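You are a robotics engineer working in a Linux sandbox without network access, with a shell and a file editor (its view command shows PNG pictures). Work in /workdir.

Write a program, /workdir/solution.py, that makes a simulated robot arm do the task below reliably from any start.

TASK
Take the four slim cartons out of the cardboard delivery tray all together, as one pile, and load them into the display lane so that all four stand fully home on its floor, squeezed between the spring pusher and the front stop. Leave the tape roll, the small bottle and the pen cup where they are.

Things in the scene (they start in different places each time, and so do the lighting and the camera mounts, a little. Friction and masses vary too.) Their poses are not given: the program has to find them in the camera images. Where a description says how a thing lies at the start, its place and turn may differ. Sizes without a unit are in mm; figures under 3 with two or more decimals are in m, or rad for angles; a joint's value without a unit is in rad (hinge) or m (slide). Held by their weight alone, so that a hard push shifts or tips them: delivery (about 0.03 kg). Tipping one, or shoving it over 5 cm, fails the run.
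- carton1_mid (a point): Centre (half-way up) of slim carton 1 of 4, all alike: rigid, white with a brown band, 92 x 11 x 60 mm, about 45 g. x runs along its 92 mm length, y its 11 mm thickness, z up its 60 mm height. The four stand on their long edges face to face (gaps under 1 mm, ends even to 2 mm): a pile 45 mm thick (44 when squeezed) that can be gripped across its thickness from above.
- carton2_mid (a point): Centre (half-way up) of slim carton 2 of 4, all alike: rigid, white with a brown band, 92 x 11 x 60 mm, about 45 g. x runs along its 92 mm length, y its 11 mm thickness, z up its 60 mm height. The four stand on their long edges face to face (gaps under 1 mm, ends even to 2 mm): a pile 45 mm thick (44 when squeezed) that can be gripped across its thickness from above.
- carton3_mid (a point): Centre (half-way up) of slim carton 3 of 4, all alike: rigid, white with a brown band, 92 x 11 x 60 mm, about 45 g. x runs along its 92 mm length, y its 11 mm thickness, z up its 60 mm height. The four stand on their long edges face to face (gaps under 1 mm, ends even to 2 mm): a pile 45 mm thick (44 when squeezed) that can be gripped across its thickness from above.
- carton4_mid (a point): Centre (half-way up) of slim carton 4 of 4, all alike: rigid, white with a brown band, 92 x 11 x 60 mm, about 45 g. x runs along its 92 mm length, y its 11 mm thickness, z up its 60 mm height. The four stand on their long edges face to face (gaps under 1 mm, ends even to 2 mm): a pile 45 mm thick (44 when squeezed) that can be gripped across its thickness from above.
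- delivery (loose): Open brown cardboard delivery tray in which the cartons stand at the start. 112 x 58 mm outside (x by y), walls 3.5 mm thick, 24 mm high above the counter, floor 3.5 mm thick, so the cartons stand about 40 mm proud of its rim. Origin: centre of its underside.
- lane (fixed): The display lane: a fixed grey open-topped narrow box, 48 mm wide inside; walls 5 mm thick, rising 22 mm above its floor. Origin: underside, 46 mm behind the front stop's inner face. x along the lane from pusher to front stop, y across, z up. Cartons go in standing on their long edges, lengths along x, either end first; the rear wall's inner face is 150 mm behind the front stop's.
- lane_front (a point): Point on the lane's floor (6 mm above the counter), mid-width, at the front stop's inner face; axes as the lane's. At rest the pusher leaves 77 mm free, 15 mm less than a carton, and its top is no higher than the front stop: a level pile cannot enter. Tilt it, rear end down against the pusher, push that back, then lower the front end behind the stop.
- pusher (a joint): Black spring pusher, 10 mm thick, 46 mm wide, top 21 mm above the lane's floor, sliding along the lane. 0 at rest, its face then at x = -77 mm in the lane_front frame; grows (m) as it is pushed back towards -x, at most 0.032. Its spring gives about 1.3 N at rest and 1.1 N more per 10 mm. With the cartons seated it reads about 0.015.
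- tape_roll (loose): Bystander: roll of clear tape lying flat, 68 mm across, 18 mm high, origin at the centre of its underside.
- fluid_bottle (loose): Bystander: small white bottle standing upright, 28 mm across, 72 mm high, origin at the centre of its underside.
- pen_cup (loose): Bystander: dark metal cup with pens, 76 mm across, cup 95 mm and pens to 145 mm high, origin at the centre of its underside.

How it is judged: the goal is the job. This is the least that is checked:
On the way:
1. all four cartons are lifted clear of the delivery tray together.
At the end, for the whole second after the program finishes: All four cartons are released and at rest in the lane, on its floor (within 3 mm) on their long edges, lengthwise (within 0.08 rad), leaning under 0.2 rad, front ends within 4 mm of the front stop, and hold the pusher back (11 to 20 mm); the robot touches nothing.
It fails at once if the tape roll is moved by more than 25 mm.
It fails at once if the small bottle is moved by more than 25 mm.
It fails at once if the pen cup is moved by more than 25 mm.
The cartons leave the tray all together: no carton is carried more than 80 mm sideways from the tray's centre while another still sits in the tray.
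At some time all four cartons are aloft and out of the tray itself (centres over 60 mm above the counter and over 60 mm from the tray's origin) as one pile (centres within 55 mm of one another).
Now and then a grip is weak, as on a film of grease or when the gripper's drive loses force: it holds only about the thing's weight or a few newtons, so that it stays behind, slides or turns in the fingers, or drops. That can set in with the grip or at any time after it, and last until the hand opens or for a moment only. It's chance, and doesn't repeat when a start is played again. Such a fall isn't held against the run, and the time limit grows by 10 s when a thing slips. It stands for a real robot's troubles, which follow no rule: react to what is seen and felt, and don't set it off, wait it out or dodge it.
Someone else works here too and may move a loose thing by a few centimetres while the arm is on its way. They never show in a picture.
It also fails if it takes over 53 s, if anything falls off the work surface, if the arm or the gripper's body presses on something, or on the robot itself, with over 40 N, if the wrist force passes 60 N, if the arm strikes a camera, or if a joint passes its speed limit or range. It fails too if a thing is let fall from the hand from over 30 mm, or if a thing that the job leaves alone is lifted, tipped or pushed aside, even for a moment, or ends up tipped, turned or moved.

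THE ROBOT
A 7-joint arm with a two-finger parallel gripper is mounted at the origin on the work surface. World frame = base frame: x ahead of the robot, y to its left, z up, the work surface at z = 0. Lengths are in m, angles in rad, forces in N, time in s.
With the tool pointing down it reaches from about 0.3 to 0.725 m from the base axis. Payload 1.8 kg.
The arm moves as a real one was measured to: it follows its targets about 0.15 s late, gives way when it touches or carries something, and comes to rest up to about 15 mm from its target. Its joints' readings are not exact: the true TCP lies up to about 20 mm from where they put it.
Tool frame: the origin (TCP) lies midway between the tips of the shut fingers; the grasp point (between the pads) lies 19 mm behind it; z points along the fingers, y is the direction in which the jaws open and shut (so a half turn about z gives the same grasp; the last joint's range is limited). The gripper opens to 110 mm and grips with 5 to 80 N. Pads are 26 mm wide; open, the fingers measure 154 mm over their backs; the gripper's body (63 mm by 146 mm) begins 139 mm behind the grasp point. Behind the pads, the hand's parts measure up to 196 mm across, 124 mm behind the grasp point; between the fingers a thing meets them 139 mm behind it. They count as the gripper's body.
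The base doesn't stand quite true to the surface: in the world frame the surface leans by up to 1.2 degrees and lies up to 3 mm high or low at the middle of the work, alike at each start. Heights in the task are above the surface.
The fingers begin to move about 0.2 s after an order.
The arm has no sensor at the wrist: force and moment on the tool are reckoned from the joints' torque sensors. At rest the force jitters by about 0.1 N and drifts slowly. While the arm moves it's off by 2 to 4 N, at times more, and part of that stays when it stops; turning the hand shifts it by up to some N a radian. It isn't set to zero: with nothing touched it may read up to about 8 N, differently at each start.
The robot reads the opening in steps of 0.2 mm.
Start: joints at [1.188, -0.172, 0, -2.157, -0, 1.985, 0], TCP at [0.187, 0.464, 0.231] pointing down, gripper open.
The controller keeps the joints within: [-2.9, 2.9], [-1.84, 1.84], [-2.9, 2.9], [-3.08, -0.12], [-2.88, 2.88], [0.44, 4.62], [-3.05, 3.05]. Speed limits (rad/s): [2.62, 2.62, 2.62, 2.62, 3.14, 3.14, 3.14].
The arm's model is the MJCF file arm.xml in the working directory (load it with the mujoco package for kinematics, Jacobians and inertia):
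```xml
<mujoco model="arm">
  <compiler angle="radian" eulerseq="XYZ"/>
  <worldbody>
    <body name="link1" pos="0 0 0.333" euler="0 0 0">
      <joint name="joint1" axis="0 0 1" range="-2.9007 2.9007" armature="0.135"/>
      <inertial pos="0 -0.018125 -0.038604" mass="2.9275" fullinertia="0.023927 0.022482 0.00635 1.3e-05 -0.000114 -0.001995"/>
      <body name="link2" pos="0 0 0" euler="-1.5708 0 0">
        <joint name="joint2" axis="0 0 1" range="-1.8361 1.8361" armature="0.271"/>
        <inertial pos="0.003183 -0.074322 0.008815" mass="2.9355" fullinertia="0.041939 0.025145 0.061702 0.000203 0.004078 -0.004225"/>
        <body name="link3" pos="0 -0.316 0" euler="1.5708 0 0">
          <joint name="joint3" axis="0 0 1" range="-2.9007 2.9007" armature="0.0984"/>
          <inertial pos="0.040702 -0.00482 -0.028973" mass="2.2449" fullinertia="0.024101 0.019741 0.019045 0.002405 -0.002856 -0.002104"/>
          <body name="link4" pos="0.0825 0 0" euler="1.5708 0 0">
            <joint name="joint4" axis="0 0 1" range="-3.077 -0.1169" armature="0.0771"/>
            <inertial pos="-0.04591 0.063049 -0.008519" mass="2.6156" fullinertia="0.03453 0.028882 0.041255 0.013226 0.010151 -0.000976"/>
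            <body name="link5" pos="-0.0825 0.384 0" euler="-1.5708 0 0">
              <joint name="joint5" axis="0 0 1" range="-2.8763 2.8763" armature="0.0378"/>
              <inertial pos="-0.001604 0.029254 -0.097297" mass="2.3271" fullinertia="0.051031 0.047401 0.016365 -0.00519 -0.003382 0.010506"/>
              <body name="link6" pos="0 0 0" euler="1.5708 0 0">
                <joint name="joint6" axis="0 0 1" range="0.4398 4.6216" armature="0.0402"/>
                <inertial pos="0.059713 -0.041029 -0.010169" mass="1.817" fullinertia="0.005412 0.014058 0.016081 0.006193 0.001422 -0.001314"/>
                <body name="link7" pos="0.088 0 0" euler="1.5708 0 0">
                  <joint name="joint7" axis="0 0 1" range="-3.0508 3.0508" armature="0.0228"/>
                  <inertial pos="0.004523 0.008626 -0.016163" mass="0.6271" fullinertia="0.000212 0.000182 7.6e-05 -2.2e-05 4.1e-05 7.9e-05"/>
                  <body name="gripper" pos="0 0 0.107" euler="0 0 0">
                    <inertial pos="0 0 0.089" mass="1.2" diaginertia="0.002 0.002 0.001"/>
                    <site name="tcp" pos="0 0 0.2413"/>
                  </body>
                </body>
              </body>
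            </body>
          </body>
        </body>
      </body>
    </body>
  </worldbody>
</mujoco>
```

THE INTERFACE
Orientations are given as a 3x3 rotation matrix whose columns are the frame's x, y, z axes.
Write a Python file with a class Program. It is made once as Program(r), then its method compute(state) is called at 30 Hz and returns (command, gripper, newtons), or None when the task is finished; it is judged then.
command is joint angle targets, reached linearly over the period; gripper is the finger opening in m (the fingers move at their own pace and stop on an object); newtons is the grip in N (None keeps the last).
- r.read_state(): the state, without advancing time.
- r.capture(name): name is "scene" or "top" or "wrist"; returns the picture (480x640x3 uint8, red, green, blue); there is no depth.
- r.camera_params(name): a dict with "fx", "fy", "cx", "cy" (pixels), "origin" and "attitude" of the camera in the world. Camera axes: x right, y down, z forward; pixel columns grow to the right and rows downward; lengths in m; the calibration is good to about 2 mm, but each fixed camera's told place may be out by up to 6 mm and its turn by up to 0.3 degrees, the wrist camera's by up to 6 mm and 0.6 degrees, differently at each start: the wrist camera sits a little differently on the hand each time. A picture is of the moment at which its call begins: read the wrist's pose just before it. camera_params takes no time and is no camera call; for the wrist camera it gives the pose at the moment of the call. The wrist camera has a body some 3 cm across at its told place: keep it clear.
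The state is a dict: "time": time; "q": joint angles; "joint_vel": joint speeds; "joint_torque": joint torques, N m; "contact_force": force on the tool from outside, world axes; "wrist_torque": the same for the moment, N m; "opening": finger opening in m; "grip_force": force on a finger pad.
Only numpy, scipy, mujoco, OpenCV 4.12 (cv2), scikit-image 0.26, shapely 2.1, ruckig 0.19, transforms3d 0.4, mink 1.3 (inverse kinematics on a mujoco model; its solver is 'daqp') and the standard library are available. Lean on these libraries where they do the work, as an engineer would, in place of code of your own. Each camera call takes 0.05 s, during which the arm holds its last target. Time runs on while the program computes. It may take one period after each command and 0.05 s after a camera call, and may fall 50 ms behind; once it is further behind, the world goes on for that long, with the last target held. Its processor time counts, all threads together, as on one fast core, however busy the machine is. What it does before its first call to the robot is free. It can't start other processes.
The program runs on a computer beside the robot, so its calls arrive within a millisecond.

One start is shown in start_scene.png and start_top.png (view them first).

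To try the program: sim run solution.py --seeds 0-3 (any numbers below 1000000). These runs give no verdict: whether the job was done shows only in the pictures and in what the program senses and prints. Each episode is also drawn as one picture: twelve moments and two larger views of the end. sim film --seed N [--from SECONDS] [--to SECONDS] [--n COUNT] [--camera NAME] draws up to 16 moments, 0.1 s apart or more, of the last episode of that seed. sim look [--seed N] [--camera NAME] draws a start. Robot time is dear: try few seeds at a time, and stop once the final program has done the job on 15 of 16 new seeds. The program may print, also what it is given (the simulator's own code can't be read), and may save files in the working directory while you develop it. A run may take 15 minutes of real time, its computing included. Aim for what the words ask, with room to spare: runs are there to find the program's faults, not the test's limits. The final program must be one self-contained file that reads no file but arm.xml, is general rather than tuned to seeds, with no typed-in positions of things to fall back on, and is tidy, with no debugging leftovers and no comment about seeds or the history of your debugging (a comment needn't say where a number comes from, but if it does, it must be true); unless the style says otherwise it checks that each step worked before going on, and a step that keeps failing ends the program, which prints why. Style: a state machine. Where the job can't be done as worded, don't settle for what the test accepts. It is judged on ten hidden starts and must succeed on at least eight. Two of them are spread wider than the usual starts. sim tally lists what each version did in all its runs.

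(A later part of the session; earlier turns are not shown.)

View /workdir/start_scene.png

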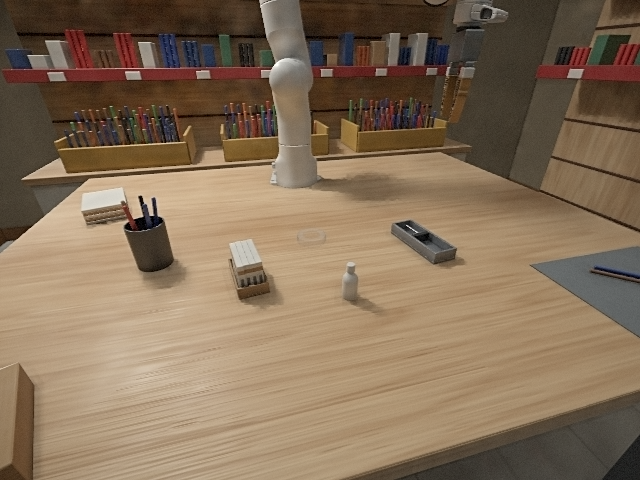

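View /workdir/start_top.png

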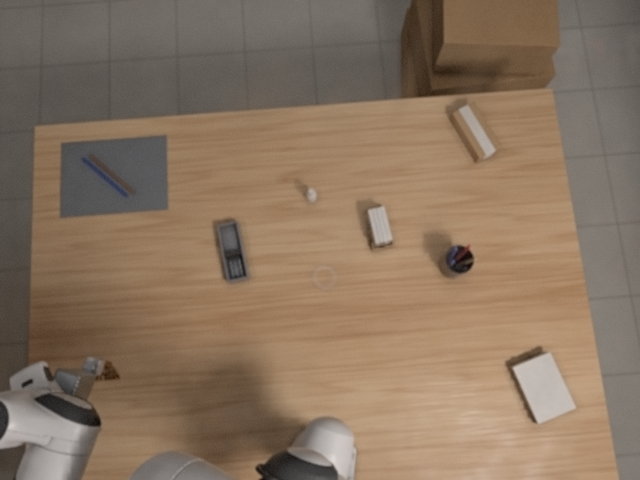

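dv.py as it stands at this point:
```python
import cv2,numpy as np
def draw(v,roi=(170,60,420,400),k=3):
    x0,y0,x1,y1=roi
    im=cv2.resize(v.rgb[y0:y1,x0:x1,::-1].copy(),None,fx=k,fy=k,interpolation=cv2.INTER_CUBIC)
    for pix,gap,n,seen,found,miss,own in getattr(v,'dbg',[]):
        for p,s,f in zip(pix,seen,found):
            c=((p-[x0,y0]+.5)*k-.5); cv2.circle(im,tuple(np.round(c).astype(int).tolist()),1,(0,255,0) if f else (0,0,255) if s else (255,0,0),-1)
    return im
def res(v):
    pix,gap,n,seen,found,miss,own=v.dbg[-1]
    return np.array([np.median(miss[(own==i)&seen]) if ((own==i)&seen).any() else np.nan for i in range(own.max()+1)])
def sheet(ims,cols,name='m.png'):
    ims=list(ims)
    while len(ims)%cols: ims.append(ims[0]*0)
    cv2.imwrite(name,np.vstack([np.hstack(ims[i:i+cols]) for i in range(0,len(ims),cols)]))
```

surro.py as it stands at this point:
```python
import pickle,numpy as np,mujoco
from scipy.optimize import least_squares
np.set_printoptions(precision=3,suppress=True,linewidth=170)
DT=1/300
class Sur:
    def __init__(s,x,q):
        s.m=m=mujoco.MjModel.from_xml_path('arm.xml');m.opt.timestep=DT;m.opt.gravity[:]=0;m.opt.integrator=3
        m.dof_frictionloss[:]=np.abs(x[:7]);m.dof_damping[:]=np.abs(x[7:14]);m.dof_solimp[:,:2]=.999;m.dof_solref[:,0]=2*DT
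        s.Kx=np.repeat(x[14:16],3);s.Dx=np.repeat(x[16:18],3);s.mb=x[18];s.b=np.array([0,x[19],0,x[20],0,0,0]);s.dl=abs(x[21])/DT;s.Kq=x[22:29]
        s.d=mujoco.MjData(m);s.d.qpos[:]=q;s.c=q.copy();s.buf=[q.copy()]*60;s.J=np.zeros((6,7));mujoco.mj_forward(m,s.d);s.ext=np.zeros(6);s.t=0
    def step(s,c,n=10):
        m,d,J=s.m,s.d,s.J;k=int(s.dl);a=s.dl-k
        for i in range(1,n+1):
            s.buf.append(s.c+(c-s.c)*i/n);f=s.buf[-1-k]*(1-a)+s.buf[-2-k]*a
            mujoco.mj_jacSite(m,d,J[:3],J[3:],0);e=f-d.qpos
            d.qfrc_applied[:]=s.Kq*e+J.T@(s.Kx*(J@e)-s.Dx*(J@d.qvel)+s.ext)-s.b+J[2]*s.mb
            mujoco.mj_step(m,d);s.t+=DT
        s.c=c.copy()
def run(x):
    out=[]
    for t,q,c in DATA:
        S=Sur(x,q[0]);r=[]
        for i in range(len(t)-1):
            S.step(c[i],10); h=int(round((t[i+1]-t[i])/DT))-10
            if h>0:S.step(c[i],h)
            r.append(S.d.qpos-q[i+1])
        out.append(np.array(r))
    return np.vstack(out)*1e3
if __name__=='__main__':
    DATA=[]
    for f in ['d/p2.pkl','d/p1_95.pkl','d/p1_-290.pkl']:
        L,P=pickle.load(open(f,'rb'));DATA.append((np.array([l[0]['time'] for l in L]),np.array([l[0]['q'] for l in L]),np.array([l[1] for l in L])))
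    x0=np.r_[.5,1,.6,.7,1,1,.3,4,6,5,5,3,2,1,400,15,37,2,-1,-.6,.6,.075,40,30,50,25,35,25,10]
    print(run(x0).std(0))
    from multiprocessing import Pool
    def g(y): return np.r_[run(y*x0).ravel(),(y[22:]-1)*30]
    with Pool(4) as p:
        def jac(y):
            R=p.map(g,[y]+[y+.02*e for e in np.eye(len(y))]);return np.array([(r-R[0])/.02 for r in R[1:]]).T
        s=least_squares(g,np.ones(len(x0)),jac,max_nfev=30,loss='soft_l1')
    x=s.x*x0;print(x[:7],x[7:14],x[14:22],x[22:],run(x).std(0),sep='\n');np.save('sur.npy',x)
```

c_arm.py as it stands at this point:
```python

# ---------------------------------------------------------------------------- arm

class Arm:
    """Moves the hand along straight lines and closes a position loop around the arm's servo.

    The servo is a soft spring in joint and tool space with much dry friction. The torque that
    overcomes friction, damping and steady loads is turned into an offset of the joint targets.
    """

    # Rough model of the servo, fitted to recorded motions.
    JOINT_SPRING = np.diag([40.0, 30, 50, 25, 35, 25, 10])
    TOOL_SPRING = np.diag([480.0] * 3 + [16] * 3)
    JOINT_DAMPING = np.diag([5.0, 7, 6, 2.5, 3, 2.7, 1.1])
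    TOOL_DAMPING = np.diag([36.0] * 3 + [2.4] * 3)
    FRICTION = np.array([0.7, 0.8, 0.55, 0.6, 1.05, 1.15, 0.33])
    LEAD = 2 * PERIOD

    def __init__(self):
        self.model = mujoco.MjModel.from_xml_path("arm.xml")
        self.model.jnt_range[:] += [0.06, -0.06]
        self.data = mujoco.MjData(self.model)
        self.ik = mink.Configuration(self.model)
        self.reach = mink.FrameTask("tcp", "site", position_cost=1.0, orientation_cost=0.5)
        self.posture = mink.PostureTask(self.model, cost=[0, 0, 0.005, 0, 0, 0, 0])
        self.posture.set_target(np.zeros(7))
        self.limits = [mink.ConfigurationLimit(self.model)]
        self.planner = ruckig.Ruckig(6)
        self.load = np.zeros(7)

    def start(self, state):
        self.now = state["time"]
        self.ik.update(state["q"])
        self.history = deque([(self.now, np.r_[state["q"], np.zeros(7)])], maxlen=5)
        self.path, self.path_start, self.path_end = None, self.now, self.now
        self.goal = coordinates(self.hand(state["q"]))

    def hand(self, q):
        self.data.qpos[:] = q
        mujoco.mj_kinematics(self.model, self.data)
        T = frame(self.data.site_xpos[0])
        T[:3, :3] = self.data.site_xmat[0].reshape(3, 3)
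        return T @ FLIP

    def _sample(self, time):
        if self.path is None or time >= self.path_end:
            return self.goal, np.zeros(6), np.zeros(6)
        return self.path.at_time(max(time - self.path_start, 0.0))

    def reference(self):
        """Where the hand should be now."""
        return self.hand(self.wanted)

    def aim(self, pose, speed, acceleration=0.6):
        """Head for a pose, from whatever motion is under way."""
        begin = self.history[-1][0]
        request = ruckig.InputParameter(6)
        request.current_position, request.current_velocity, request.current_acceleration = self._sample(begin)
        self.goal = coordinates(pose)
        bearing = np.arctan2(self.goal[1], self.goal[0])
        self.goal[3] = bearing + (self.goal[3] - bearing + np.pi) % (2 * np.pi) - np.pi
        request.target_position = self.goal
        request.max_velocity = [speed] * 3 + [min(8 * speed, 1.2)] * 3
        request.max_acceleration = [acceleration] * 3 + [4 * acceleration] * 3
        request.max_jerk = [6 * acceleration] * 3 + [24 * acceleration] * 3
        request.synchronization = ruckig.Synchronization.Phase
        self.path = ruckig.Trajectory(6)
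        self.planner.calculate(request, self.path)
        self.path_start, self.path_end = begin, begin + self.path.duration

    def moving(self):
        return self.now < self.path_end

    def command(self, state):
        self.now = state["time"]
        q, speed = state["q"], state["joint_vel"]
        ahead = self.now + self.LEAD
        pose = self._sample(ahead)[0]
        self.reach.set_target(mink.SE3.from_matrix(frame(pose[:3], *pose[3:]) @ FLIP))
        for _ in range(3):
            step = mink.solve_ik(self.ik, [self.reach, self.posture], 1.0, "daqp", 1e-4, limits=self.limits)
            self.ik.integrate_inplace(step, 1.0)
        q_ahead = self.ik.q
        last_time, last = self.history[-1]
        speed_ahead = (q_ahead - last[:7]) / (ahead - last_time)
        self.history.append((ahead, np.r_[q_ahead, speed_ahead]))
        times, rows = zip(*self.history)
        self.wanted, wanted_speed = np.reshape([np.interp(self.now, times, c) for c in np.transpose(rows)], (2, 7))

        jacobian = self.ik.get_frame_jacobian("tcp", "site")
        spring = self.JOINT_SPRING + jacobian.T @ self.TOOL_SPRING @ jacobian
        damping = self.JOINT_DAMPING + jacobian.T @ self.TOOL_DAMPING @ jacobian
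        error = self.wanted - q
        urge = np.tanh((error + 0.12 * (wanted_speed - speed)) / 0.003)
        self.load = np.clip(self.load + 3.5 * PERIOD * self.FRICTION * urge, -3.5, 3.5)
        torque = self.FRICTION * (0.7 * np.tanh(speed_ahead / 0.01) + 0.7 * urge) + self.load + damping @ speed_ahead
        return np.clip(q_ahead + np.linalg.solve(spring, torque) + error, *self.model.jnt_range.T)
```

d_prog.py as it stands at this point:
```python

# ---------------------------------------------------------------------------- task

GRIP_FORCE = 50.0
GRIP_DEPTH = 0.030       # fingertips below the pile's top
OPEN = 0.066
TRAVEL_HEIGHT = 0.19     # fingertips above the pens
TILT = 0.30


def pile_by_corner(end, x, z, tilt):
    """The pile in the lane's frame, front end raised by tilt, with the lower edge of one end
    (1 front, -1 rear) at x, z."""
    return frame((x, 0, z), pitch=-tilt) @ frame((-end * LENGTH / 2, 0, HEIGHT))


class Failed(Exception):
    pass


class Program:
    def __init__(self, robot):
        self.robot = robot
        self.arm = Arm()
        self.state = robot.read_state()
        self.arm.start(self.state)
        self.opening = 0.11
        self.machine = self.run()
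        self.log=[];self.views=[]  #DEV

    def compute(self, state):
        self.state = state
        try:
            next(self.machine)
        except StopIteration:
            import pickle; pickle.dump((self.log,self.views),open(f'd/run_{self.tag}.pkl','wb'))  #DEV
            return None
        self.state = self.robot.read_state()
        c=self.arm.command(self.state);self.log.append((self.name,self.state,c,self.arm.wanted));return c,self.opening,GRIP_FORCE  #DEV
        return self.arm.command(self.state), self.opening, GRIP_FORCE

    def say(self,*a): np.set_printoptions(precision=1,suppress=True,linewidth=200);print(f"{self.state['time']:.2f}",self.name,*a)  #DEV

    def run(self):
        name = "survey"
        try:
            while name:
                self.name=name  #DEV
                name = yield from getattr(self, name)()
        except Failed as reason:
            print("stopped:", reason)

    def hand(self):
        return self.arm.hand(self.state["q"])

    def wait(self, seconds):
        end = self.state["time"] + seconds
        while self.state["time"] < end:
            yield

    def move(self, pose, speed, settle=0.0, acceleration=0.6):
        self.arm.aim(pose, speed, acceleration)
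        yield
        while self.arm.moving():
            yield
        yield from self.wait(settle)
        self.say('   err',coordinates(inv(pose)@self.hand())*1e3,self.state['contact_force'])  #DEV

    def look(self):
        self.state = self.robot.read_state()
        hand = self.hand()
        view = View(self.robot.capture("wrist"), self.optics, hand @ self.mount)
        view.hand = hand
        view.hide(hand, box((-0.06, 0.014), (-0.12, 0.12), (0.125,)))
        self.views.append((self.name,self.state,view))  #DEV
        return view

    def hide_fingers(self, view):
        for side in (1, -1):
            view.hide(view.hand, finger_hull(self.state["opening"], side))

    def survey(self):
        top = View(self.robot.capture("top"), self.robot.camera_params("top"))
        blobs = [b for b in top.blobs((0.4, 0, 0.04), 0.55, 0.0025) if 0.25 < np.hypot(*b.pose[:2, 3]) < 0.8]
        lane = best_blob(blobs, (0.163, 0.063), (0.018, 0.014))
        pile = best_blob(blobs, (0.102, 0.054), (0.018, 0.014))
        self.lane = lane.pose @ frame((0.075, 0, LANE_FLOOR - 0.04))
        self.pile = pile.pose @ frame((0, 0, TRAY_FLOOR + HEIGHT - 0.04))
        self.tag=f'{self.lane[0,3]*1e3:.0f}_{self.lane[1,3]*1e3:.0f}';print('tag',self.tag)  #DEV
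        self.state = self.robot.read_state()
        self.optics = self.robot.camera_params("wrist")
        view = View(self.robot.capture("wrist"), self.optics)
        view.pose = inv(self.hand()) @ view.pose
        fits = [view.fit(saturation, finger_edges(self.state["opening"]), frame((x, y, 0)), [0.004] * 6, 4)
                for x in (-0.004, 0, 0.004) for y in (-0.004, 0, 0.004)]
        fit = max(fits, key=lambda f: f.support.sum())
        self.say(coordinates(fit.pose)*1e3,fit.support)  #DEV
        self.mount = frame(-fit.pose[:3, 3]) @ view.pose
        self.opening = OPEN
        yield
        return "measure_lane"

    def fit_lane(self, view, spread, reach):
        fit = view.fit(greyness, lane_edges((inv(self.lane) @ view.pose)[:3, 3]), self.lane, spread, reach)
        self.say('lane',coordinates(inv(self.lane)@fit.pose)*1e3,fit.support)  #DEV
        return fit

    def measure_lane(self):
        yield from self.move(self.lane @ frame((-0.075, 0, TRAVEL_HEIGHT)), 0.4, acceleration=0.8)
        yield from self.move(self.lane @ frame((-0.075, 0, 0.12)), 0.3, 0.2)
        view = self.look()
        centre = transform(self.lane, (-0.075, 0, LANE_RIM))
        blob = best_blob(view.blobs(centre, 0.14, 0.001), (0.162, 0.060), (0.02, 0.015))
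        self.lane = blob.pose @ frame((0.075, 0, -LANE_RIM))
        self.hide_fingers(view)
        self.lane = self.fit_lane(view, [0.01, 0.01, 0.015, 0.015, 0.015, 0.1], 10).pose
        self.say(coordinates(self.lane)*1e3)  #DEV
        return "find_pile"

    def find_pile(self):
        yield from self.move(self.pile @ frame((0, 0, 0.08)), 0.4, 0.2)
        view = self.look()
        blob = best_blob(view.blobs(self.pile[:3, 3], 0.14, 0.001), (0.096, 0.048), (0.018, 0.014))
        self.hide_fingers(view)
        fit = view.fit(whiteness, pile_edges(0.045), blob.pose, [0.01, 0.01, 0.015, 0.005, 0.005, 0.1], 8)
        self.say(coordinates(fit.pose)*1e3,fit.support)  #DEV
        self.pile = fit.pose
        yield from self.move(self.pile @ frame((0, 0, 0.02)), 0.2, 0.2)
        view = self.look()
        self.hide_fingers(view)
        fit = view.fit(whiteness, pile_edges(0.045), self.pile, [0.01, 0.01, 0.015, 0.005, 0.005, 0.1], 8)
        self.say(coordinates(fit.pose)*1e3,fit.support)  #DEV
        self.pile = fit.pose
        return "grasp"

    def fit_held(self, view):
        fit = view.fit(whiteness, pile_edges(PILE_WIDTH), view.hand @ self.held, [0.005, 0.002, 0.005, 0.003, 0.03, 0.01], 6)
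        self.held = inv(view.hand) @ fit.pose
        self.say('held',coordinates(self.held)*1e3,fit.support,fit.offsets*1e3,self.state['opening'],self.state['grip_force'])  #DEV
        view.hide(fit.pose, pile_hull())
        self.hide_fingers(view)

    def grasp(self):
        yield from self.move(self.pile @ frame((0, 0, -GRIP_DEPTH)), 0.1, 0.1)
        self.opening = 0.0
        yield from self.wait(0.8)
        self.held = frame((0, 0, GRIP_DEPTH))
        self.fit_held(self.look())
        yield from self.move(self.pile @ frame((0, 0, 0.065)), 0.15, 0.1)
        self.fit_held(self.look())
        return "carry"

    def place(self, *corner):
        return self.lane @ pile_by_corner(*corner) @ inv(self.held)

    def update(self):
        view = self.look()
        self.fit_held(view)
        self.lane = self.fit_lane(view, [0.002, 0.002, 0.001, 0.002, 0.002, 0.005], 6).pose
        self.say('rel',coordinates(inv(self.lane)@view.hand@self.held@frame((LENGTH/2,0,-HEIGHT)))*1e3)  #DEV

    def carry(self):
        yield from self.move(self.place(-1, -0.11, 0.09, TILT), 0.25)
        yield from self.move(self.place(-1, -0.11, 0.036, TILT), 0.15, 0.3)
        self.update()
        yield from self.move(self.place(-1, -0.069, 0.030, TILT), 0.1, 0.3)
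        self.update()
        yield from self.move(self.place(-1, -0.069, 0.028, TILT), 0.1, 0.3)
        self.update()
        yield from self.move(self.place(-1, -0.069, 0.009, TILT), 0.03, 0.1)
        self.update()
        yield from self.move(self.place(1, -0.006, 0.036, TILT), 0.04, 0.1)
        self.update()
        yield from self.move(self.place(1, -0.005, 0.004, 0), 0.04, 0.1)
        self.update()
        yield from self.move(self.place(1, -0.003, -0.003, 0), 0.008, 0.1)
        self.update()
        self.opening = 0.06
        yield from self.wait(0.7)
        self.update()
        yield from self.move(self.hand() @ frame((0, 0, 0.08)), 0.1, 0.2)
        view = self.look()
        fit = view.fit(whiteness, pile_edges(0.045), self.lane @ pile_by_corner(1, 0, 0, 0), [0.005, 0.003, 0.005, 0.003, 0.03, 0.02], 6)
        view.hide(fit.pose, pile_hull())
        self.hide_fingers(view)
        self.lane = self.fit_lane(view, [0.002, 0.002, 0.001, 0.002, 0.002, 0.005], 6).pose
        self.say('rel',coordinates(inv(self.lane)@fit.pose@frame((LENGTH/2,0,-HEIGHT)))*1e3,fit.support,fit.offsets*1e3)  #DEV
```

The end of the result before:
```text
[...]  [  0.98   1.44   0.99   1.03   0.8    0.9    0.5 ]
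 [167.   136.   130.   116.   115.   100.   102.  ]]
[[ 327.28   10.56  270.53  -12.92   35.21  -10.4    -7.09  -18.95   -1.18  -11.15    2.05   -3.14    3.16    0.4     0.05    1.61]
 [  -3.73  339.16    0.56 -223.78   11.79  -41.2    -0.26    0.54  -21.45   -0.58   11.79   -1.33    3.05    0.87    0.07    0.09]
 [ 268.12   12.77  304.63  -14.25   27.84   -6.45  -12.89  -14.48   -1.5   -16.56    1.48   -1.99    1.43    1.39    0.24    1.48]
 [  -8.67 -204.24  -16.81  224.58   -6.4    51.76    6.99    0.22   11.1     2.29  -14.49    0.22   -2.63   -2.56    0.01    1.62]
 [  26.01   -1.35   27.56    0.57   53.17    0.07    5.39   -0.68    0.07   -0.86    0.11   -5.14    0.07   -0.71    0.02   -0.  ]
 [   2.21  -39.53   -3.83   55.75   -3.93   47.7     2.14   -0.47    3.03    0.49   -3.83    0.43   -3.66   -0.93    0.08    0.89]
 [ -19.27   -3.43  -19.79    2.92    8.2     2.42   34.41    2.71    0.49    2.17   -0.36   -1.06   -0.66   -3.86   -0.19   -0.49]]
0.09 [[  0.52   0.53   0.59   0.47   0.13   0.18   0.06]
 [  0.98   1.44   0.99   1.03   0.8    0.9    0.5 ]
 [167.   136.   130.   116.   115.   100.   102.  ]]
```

```bash
cd /workdir; sed -i 's/mujoco.mj_jacSite(m,d,J\[:3\],J\[3:\],0);e=f/mujoco.mj_jacBody(m,d,J[:3],J[3:],8);e=f/; s/400,15,37,2,-1/750,15,37,2,-1/' surro.py; time OMP_NUM_THREADS=1 python surro.py
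```

```text
[4.68  2.361 4.407 2.792 3.229 2.645 6.549]
[0.787 1.081 0.652 0.983 0.66  0.881 0.434]
[5.404 6.826 4.964 5.195 2.664 1.768 0.839]
[742.372  15.091  36.963   1.997  -0.528  -1.01    0.711   0.073]
[51.049 30.411 39.321 23.67  29.659 23.979  7.722]
[0.973 0.785 1.022 0.693 1.321 0.836 1.376]

real	1m2.448s
user	3m25.589s
sys	0m0.368s
```

```bash
cd /workdir; python - <<'E'
s=open('c_arm.py').read()
s=s.replace('[480.0] * 3 + [16] * 3','[750.0] * 3 + [15] * 3').replace('[5.0, 7, 6, 2.5, 3, 2.7, 1.1]','[4.5, 6.5, 5.5, 5.3, 3, 1.9, 1.0]').replace('[36.0] * 3 + [2.4] * 3','[37.0] * 3 + [2] * 3').replace('[0.7, 0.8, 0.55, 0.6, 1.05, 1.15, 0.33]','[0.7, 1.05, 0.7, 1.0, 0.72, 0.9, 0.48]')
s=s.replace('LEAD = 2 * PERIOD','LEAD = 0.105').replace('get_frame_jacobian("tcp", "site")','get_frame_jacobian("gripper", "body")').replace('maxlen=5','maxlen=7')
i=s.index('        urge =')
s=s[:i]+'''        g=G
        urge = np.tanh((error + g[0] * (wanted_speed - speed)) / g[1])
        self.load = np.clip(self.load + g[2] * PERIOD * self.FRICTION * urge, -3.5, 3.5)
        slide = np.tanh(speed_ahead / g[7])
        inertia = np.zeros(7)
        mujoco.mj_crb(self.model,self.ik.data)
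        mujoco.mj_mulM(self.model,self.ik.data,inertia,(speed_ahead-last[7:])/(ahead-last_time))
        torque = self.FRICTION * (g[3] * slide + g[4] * urge) + self.load + g[6] * damping @ speed_ahead + g[8]*inertia
        return np.clip(q_ahead + np.linalg.solve(spring, torque) + g[5] * error, *self.model.jnt_range.T)
'''
open('c_tune.py','w').write(s)
E
cat > tune.py <<'E'
from surro import Sur
exec(open('a_head.py').read()+open('c_tune.py').read())
np.set_printoptions(precision=3,suppress=True,linewidth=170)
x=np.load('sur.npy');xn=x.copy();xn[22:]=[40,30,50,25,35,25,10];xn[:7]*=xn[22:]/x[22:]
def sim(g,case,xx,verbose=False):
    global G;G=g
    p0,yaw,q0=[(np.array([.58,.1,.06]),.3,[-.2,.2,0,-2.1,0,2.3,0.]),(np.array([.36,-.26,.06]),-.2,[0,.2,0,-2.1,0,2.3,0.])][case]
    S=Sur(xx,np.array(q0));A=Arm();A.LEAD=g[9];rng=np.random.default_rng(0)
    st=lambda:dict(time=S.t,q=S.d.qpos.copy(),joint_vel=S.d.qvel+rng.normal(size=7)*.003)
    A.start(st());E=[];Wt=[]
    W=[(p0+[0,0,.1],yaw,-.3,.3,.0,.1),(p0+[-.04,0,.036],yaw,-.3,.15,.3,.3),(p0+[0,.002,.03],yaw+.01,-.3,.1,.5,1),(p0+[0,.003,.028],yaw+.01,-.3,.1,.4,1),(p0,yaw,-.3,.03,.1,1),(p0-[.025,0,0],yaw,-.3,.04,.1,1),(p0-[.012,0,.02],yaw,0,.04,.1,1),(p0-[.012,0,.027],yaw,0,.01,1.5,1)]
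    for k,(p,y,pt,v,w,wt) in enumerate(W):
        A.aim(frame(p,y,pt),v,.6 if v>.1 else .25)
        S.ext[0]=3*(k>4)
        while S.t<A.path_end+w:
            c=A.command(st());E.append(np.r_[S.t*1e-3,coordinates(inv(A.reference())@A.hand(S.d.qpos))]);Wt.append(wt*(1 if A.moving() else 2));S.step(c)
        if w:S.step(c,15)
    E=np.array(E)*1e3
    if verbose: print(E[::4].round(1))
    return np.sqrt(((E[:,1:]*np.array(Wt)[:,None])**2).mean(0))
rng=np.random.default_rng(0);XS=[x,xn]
for k in range(4):
    y=XS[k%2].copy();y[:7]*=np.exp(rng.normal(size=7)*.25);y[21]*=[1.15,1,1.15,.9][k];y[18]-=2*(k%2);XS.append(y)
def cost(g):
    try: r=np.array([sim(g,i//2%2,xx) for i,xx in enumerate(XS)]).mean(0)
    except Exception: return 1e3
    return np.linalg.norm(r*[.7,1.5,.7,.1,.07,.1])
if __name__=='__main__':
    from scipy.optimize import differential_evolution as de
    s=de(cost,[(0,.3),(.001,.012),(0,6),(.3,1.1),(0,1),(-.5,.5),(.7,1.2),(.002,.02),(0,1.2),(.08,.14)],workers=4,updating='deferred',maxiter=22,popsize=5,polish=False,seed=0)
    print(s.x,s.fun);print(sim(s.x,0,XS[2],True));np.save('g.npy',s.x)
E
time OMP_NUM_THREADS=1 python tune.py
```

```text
[0.093 0.009 2.928 0.835 0.253 0.204 1.043 0.002 0.984 0.107] 1.3081450438985
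[[ 0.   0.  -0.   0.   0.   0.   0. ]
 [ 0.1 -0.1 -1.4 -0.9 -3.3  2.7 -0. ]
 [ 0.3 -0.1 -2.6 -3.4 -9.4  6.1 -0.5]
 [ 0.4 -0.3 -1.1 -3.8 -7.9  4.8 -0.7]
 [ 0.5 -2.1 -0.8 -1.8 -5.1  7.3 -1. ]
 [ 0.7 -1.1 -0.5 -0.2 -2.4  0.2 -0.7]
 [ 0.8 -1.8  0.  -0.9 -0.9  1.8 -1. ]
 [ 0.9 -1.3  1.3 -1.4  2.4  3.6  1. ]
 [ 1.1 -0.3  0.8 -1.7  2.9 -0.2  0.4]
 [ 1.2 -2.1  0.8 -1.1  2.4  4.5  1.2]
 [ 1.3 -0.9  0.9 -0.1  2.1  0.5  1.2]
 [ 1.5 -0.7  0.2 -0.1  1.  -0.4  0.8]
 [ 1.6 -0.3  0.5  0.4  1.7  0.8  1.2]
 [ 1.7  0.6  0.1  1.2  2.5  2.6  0.6]
 [ 1.9  0.6 -0.6  0.   1.3 -2.4 -1.6]
 [ 2.  -2.5  0.2 -1.4 -1.5  3.3 -0.3]
 [ 2.1 -1.8  0.5 -1.2 -1.6  3.3  0.5]
 [ 2.3  0.2  0.1 -0.6 -0.6 -1.6  0. ]
 [ 2.4  0.2  0.1 -0.6 -0.6 -1.6  0. ]
 [ 2.5  0.2  0.1 -0.6 -0.6 -1.6  0. ]
 [ 2.7  0.2  0.1 -0.6 -0.6 -1.6  0. ]
 [ 2.9 -0.4  0.3 -0.3 -0.7 -1.5 -0. ]
 [ 3.  -2.9  1.3  0.5 -1.3  3.5  1. ]
 [ 3.1 -1.9  1.1  1.2  1.   2.8  0.3]
 [ 3.3 -0.2  0.4 -0.3  2.   1.4  0.5]
 [ 3.4  0.2 -0.1 -2.   0.3  1.3 -0.5]
 [ 3.5 -0.5  0.3 -1.5  1.1  1.8  0.2]
 [ 3.7 -0.7  0.5 -0.4  1.7  2.3  1. ]
 [ 3.8 -0.7  0.5 -0.3  1.7  2.2  0.9]
 [ 3.9 -0.7  0.5 -0.3  1.7  2.2  0.9]
 [ 4.1 -0.7  0.5 -0.3  1.7  2.2  0.9]
 [ 4.2 -0.7  0.5 -0.3  1.7  2.2  0.9]
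 [ 4.4 -0.7  0.4 -0.2  1.7  2.2  0.9]
 [ 4.5 -0.  -0.4  0.4  1.6  0.5  0.3]
 [ 4.6  0.3 -0.7 -0.2  1.9 -0.9 -0.3]
 [ 4.8  0.3 -0.7 -0.2  1.9 -0.9 -0.3]
 [ 4.9  0.3 -0.7 -0.2  1.9 -0.9 -0.3]
 [ 5.   0.3 -0.7 -0.2  1.9 -0.9 -0.3]
 [ 5.2  0.4 -0.7 -0.1  2.  -0.9 -0.3]
 [ 5.3 -0.4 -0.3  0.8  2.6  1.7  0.3]
 [ 5.5 -1.  -0.3  0.9  3.4  1.5 -0.6]
 [ 5.6 -0.2 -0.6  0.1  2.4 -1.  -1.5]
 [ 5.7 -1.1 -0.1 -0.3  0.   3.2  0.1]
 [ 5.9  0.5 -0.4  0.2 -1.2 -0.9 -0.8]
 [ 6.   0.  -0.3  0.1 -2.9 -0.  -0.6]
 [ 6.1 -0.3 -0.2 -0.  -4.4  1.1 -0.3]
 [ 6.3  0.3 -0.5 -0.6 -5.7 -1.6 -1.1]
 [ 6.4  0.2 -0.5 -0.6 -5.8 -1.4 -1.1]
 [ 6.6  0.3 -0.5 -0.7 -5.8 -1.4 -1.1]
 [ 6.7  1.9 -0.9 -0.6 -5.6 -2.3 -1.1]
 [ 6.9  3.2 -0.7 -0.2 -4.  -1.6 -0.5]
 [ 7.   0.8  0.   0.3 -3.3  2.   0.8]
 [ 7.1  0.7 -0.3  0.9 -1.9 -1.8 -0.5]
 [ 7.3  0.6 -0.3  0.6 -0.3 -0.4 -0.1]
 [ 7.4  0.8 -0.3  0.4  0.9 -0.9 -0.3]
 [ 7.5  1.  -0.4  0.3  1.1 -2.5 -0.8]
 [ 7.7  1.  -0.4  0.3  1.1 -2.6 -0.8]
 [ 7.8  0.9 -0.3  0.5  1.1 -5.2 -0.7]
 [ 8.  -0.3  0.8  1.2  5.6 -6.1  2.8]
 [ 8.1 -0.3  0.8  1.8  9.9 -2.1  3.1]
 [ 8.2  2.1 -0.3  0.9  6.7 -5.4 -0.8]
 [ 8.4  0.4 -0.2 -0.9  3.8 -0.8  0.4]
 [ 8.5 -0.6 -0.6 -0.   1.6  1.4 -0.5]
 [ 8.6  0.6 -0.9  1.2  0.5 -3.8 -1.5]
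 [ 8.8 -0.2 -0.5  0.7  0.4  1.1  0.4]
 [ 8.9  1.5 -1.  -0.4 -1.2  0.1 -1.3]
 [ 9.   0.9 -0.8 -1.2 -0.8 -0.2 -0.4]
 [ 9.2 -0.2 -0.6 -1.2 -0.8  2.7  0.1]
 [ 9.4 -0.1 -0.6 -0.9 -0.8  2.2  0. ]
 [ 9.5 -0.1 -0.6 -0.  -0.8  2.2  0. ]
 [ 9.6 -0.7 -0.6  0.7 -0.8  2.7  0.1]
 [ 9.8 -0.4 -0.6  1.  -0.8 -0.8 -0.4]
 [ 9.9 -0.9 -0.5  0.9 -0.8  0.3 -0.2]
 [10.  -0.5 -0.6  0.6 -0.8 -0.4 -0.3]
 [10.2 -0.1 -0.6 -0.2 -0.8 -1.  -0.4]
 [10.3 -0.1 -0.6 -0.2 -0.8 -0.9 -0.4]
 [10.4 -0.1 -0.6 -0.2 -0.8 -0.9 -0.4]
 [10.6 -0.1 -0.6 -0.2 -0.8 -0.9 -0.4]
 [10.7 -0.1 -0.6 -0.2 -0.8 -0.9 -0.4]
 [10.8 -0.1 -0.6 -0.2 -0.8 -0.9 -0.4]
 [11.  -0.1 -0.6 -0.2 -0.8 -0.9 -0.4]
 [11.1 -0.1 -0.6 -0.2 -0.8 -0.9 -0.4]
 [11.2 -0.1 -0.6 -0.2 -0.8 -0.9 -0.4]
 [11.4 -0.1 -0.6 -0.2 -0.8 -0.9 -0.4]
 [11.5 -0.1 -0.6 -0.2 -0.9 -0.9 -0.4]
 [11.6 -0.1 -0.6 -0.2 -0.9 -1.  -0.4]]
[0.826 0.72  0.672 2.747 2.184 0.868]

real	7m26.776s
user	26m44.268s
sys	0m1.001s
```

```bash
cd /workdir; python - <<'E'
s=open('c_tune.py').read()
i=s.index('        g=G')
s=s[:i]+'''        urge = np.tanh((error + 0.1 * (wanted_speed - speed)) / 0.009)
        self.load = np.clip(self.load + 3.0 * PERIOD * self.FRICTION * urge, -3.5, 3.5)
        inertia = np.zeros(7)
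        self.data.qpos[:] = q_ahead
        mujoco.mj_forward(self.model, self.data)
        mujoco.mj_mulM(self.model, self.data, inertia, (speed_ahead - last[7:]) / (ahead - last_time))
        torque = (self.FRICTION * (0.8 * np.tanh(speed_ahead / 0.003) + 0.25 * urge)
                  + self.load + damping @ speed_ahead + inertia)
        return np.clip(q_ahead + np.linalg.solve(spring, torque) + 0.2 * error, *self.model.jnt_range.T)

'''
s=s.replace('LEAD = 0.105','LEAD = 0.107    # dead time from order to motion')
open('c_arm.py','w').write(s)
s=open('d_prog.py').read()
s=s.replace("        self.log=[];self.views=[]  #DEV\n","        self.f=None;self.pend=[]  #DEV\n")
s=s.replace("            import pickle; pickle.dump((self.log,self.views),open(f'd/run_{self.tag}.pkl','wb'))  #DEV\n","            self.dump()  #DEV\n")
s=s.replace("self.log.append((self.name,self.state,c,self.arm.wanted));","self.pend.append(('s',self.name,self.state,c,self.arm.wanted));self.dump();")
s=s.replace("self.views.append((self.name,self.state,view))","self.pend.append(('v',self.name,self.state,view.__dict__))")
s=s.replace("    def say(","""    def dump(self):  #DEV
        import pickle  #DEV
        if self.f is None: self.f=open(f'd/run_{self.tag}.pkl','wb')  #DEV
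        for p in self.pend: pickle.dump(p,self.f)  #DEV
        self.pend=[];self.f.flush()  #DEV
    def say(""")
open('d_prog.py','w').write(s)
E
cat a_head.py b_vis.py c_arm.py d_prog.py > dev.py; sim run dev.py --seeds 1
```

```text
seed 1: ran (21.47 s)
  peaks (forces smoothed over 0.04 s; joint_speed as a share of its limit): {'wrist_N': 8.82, 'joint_speed': 0.45}
  printed:
    tag 614_117
    0.05 survey [-0.4  4.2  0.8  1.   0.4  1.1] [1.  1.  0.9 0.8 0.5 0.8]
    1.83 measure_lane    err [-1.4  0.8 -0.2  4.6  1.9 -0.4] [-3.9 -2.7 -1. ]
    3.03 measure_lane    err [-0.5 -0.4  0.4  0.7  0.3 -0.5] [-4.2 -2.2 -1.2]
    3.03 measure_lane lane [  1.4   0.1   7.6   4.  -10.1  -0.7] [1. 1. 1. 1.]
    3.03 measure_lane [635.3 105.3  13.6 311.  -10.1  -0.7]
    4.75 find_pile    err [ 0.   0.8 -0.2 -1.6 -0.3  2.7] [-6.1 -2.1 -1.6]
    4.75 find_pile [ 637.6 -149.5   72.5  -49.1   -0.    -0. ] [ 1.  1.  1. nan  1.  1.  1.  1.  1.  1.]
    5.83 find_pile    err [ 0.4 -0.7  0.1  1.3  0.5 -3.2] [-5.7 -2.5 -0.3]
    5.83 find_pile [ 637.  -149.    72.9  -46.1    0.9   -0.3] [0.6 1.  1.  1.  1.  1.  1.  1.  1.  1. ]
    6.88 grasp    err [-0.4 -0.7 -0.2  0.7  0.4 -2.5] [-4.7 -1.6 -0.8]
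    7.68 grasp held [-0.5  0.6 26.2 -6.1 19.  -0. ] [0.7 0.4 1.  nan 1.  nan 1.  nan 1.  nan] [-1.9  1.1  0.5  0.3] 0.04171 49.98594957669063
    8.97 grasp    err [-0.6  0.3 -2.5 -0.9  3.7  1.7] [-5.7 -1.9 -2.4]
    8.97 grasp held [-0.8  0.8 24.7 -6.8 26.2 -0.1] [0.7 0.4 1.  nan 1.  nan 1.  nan 1.  nan] [-1.9  1.   0.5  0.4] 0.04171 49.9845354715648
    10.58 carry    err [-1.1 -0.8 -0.6 -0.7  1.7 -0.1] [-3.9 -3.2 -3.1]
    11.78 carry    err [ 0.1 -0.2 -0.8  0.1  0.4  0.2] [-4.5 -4.2 -3.8]
    11.78 carry held [-0.4  0.3 29.9  3.1  4.7  0.2] [0.6 0.2 1.  nan 1.  nan 1.  nan 1.  nan] [ 0.2  0.6 -0.2 -0.6] 0.04171 49.98442991563193
    11.78 carry lane [-0.2  0.2  0.2  0.8 -0.   0. ] [ 1.  1.  1. nan]
    11.78 carry rel [ -21.9   -0.4   68.6    9.7 -321.1   -2.8]
    12.97 carry    err [-0.2 -0.4 -1.1 -2.3  2.2 -0.4] [-5.  -2.8 -2.3]
    12.97 carry held [-0.3  0.2 30.4  5.6  4.2  0.2] [0.6 0.3 1.  nan 1.  nan 1.  nan 1.  nan] [ 0.2  0.6 -0.2 -0.6] 0.04171 49.98456213552052
    12.97 carry lane [-0.7  0.1 -0.  -0.2 -0.  -0. ] [nan  1. nan nan]
    12.97 carry rel [  19.7   -0.7   56.5    0.4 -298.3   -0.5]
    13.72 carry    err [-1.7 -0.1 -0.5 -1.   2.4 -0.3] [-4.6 -2.7 -2.1]
    13.72 carry held [-0.3  0.2 30.7  6.3  7.3  0.3] [0.6 0.2 1.  nan 1.  nan 1.  nan 1.  nan] [ 0.2  0.6 -0.2 -0.6] 0.04171 49.984525701930146
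    13.72 carry lane [-0.1  0.  -0.   0.1 -0.  -0. ] [nan  1. nan nan]
    13.72 carry rel [  17.3   -0.2   54.1   -0.3 -294.4   -0.2]
    14.77 carry    err [ 0.3 -0.1  0.1 -1.5 -0.4 -0.3] [-5.1 -2.6 -3.6]
    14.77 carry held [-0.3  0.2 30.6  6.9  9.4  0.3] [0.6 0.2 1.  nan 1.  nan 1.  nan 1.  nan] [ 0.2  0.6 -0.2 -0.6] 0.04171 49.98450908976518
    14.77 carry lane [-0.3  0.1 -0.  -0.  -0.  -0. ] [nan  1. nan nan]
    14.77 carry rel [  19.3   -0.2   36.3   -0.9 -298.2    0. ]
    15.78 carry    err [ 3.3  0.8  1.5  2.8 -7.7 -1.3] [-1.8 -2.8 -4.2]
    15.78 carry held [ 0.6 -1.4 36.8  4.6  4.2  0.3] [0.6 0.3 1.  nan 1.  nan 1.  nan 1.  nan] [ 0.2  0.6 -0.2 -0.6] 0.04171 49.983961388823914
    15.78 carry lane [ 0.3  0.1  0.  -0.5  0.   0. ] [nan  1.  1. nan]
    15.78 carry rel [  -4.3   -1.    45.3    1.  -312.9   -1.5]
    17.27 carry    err [ 2.7 -1.3  3.4  0.2 -3.5 -0.2] [-2.5 -2.8  2. ]
    17.27 carry held [ 0.6 -1.  32.8 -4.1 21.9  0.2] [0.7 0.2 1.  nan 1.  nan 1.  nan 1.  nan] [-0.4  0.7  0.1 -0.4] 0.04171 49.986385695665376
    17.27 carry lane [-3.  -0.   0.1 -0.1  0.  -0. ] [nan 1.  0.9 nan]
    17.27 carry rel [-0.2 -1.2  2.7 -8.5 14.1 -0.2]
    17.98 carry    err [ 3.8 -0.7  6.  -6.2 -9.1 -3.2] [-3.  -1.6  8. ]
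    17.98 carry held [ 0.2  0.5 26.8 -8.1 37.8  0.1] [0.6 0.3 1.  nan 1.  nan 1.  nan 1.  nan] [-0.4  0.8  0.  -0.4] 0.04171 49.98761138783266
    17.98 carry lane [ 0.8  0.1 -0.1  0.2 -0.  -0. ] [nan  1.  1. nan]
    17.98 carry rel [ -1.1   0.1  -3.1 -10.5   6.8  -3. ]
    18.70 carry held [ 0.6 -0.1 39.7 -6.1 31.8  0.3] [0.7 1.  0.  nan 0.  nan 0.  nan 0.  nan] [-0.  0.  0. -0.] 0.059946 7.648390254466619e-10
    18.70 carry lane [-0.1  0.1  0.  -0.7  0.  -0. ] [0.2 1.  0.9 nan]
    18.70 carry rel [-7.7  0.6 -0.9  0.4 16.9 -0.3]
    20.12 carry    err [-2.2  0.8 -0.8 -0.2  4.7  1.9] [-4.5 -3.7 -1.9]
    20.12 carry lane [ 2.4 -1.  -1.5 -0.  -0.7 -0.1] [1. 1. 1. 1.]
    20.12 carry rel [-2.2  0.8 -1.7  1.8 29.2 -0.2] [1.  1.  0.8 1.  1.  1.  1.  1.  1.  1. ] [-0.  -0.  -0.1  0.2]
seed 1 drawn, picture: /workdir/pics/film_17_1.png
1 run
```

```bash
cd /workdir; cat >> dv.py <<'E'
import pickle,types
def load(tag):
    S=[];V=[]
    with open(f'd/run_{tag}.pkl','rb') as f:
        while 1:
            try:p=pickle.load(f)
            except Exception:break
            if p[0]=='s':S.append(p[1:])
            else:V.append((p[1],p[2],types.SimpleNamespace(**p[3])))
    return S,V
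def show(tag,t0=0,t1=99,cols=6,k=2,roi=(205,90,365,430),n=18):
    S,V=load(tag);o=[]
    V=[v for v in V if t0<=v[1]['time']<=t1]
    if len(V)>n:V=[V[int(i)] for i in np.linspace(0,len(V)-1,n)]
    for n,st,v in V:
        im=draw(v,roi,k);cv2.putText(im,f"{st['time']:.2f} {n}",(3,15),0,.55,(255,255,255),1);o.append(im)
    sheet(o,cols)
E
python -c "
from dv import *
show('614_117',5.5)"
```

View /workdir/m.png

View /workdir/pics/film_17_1.png

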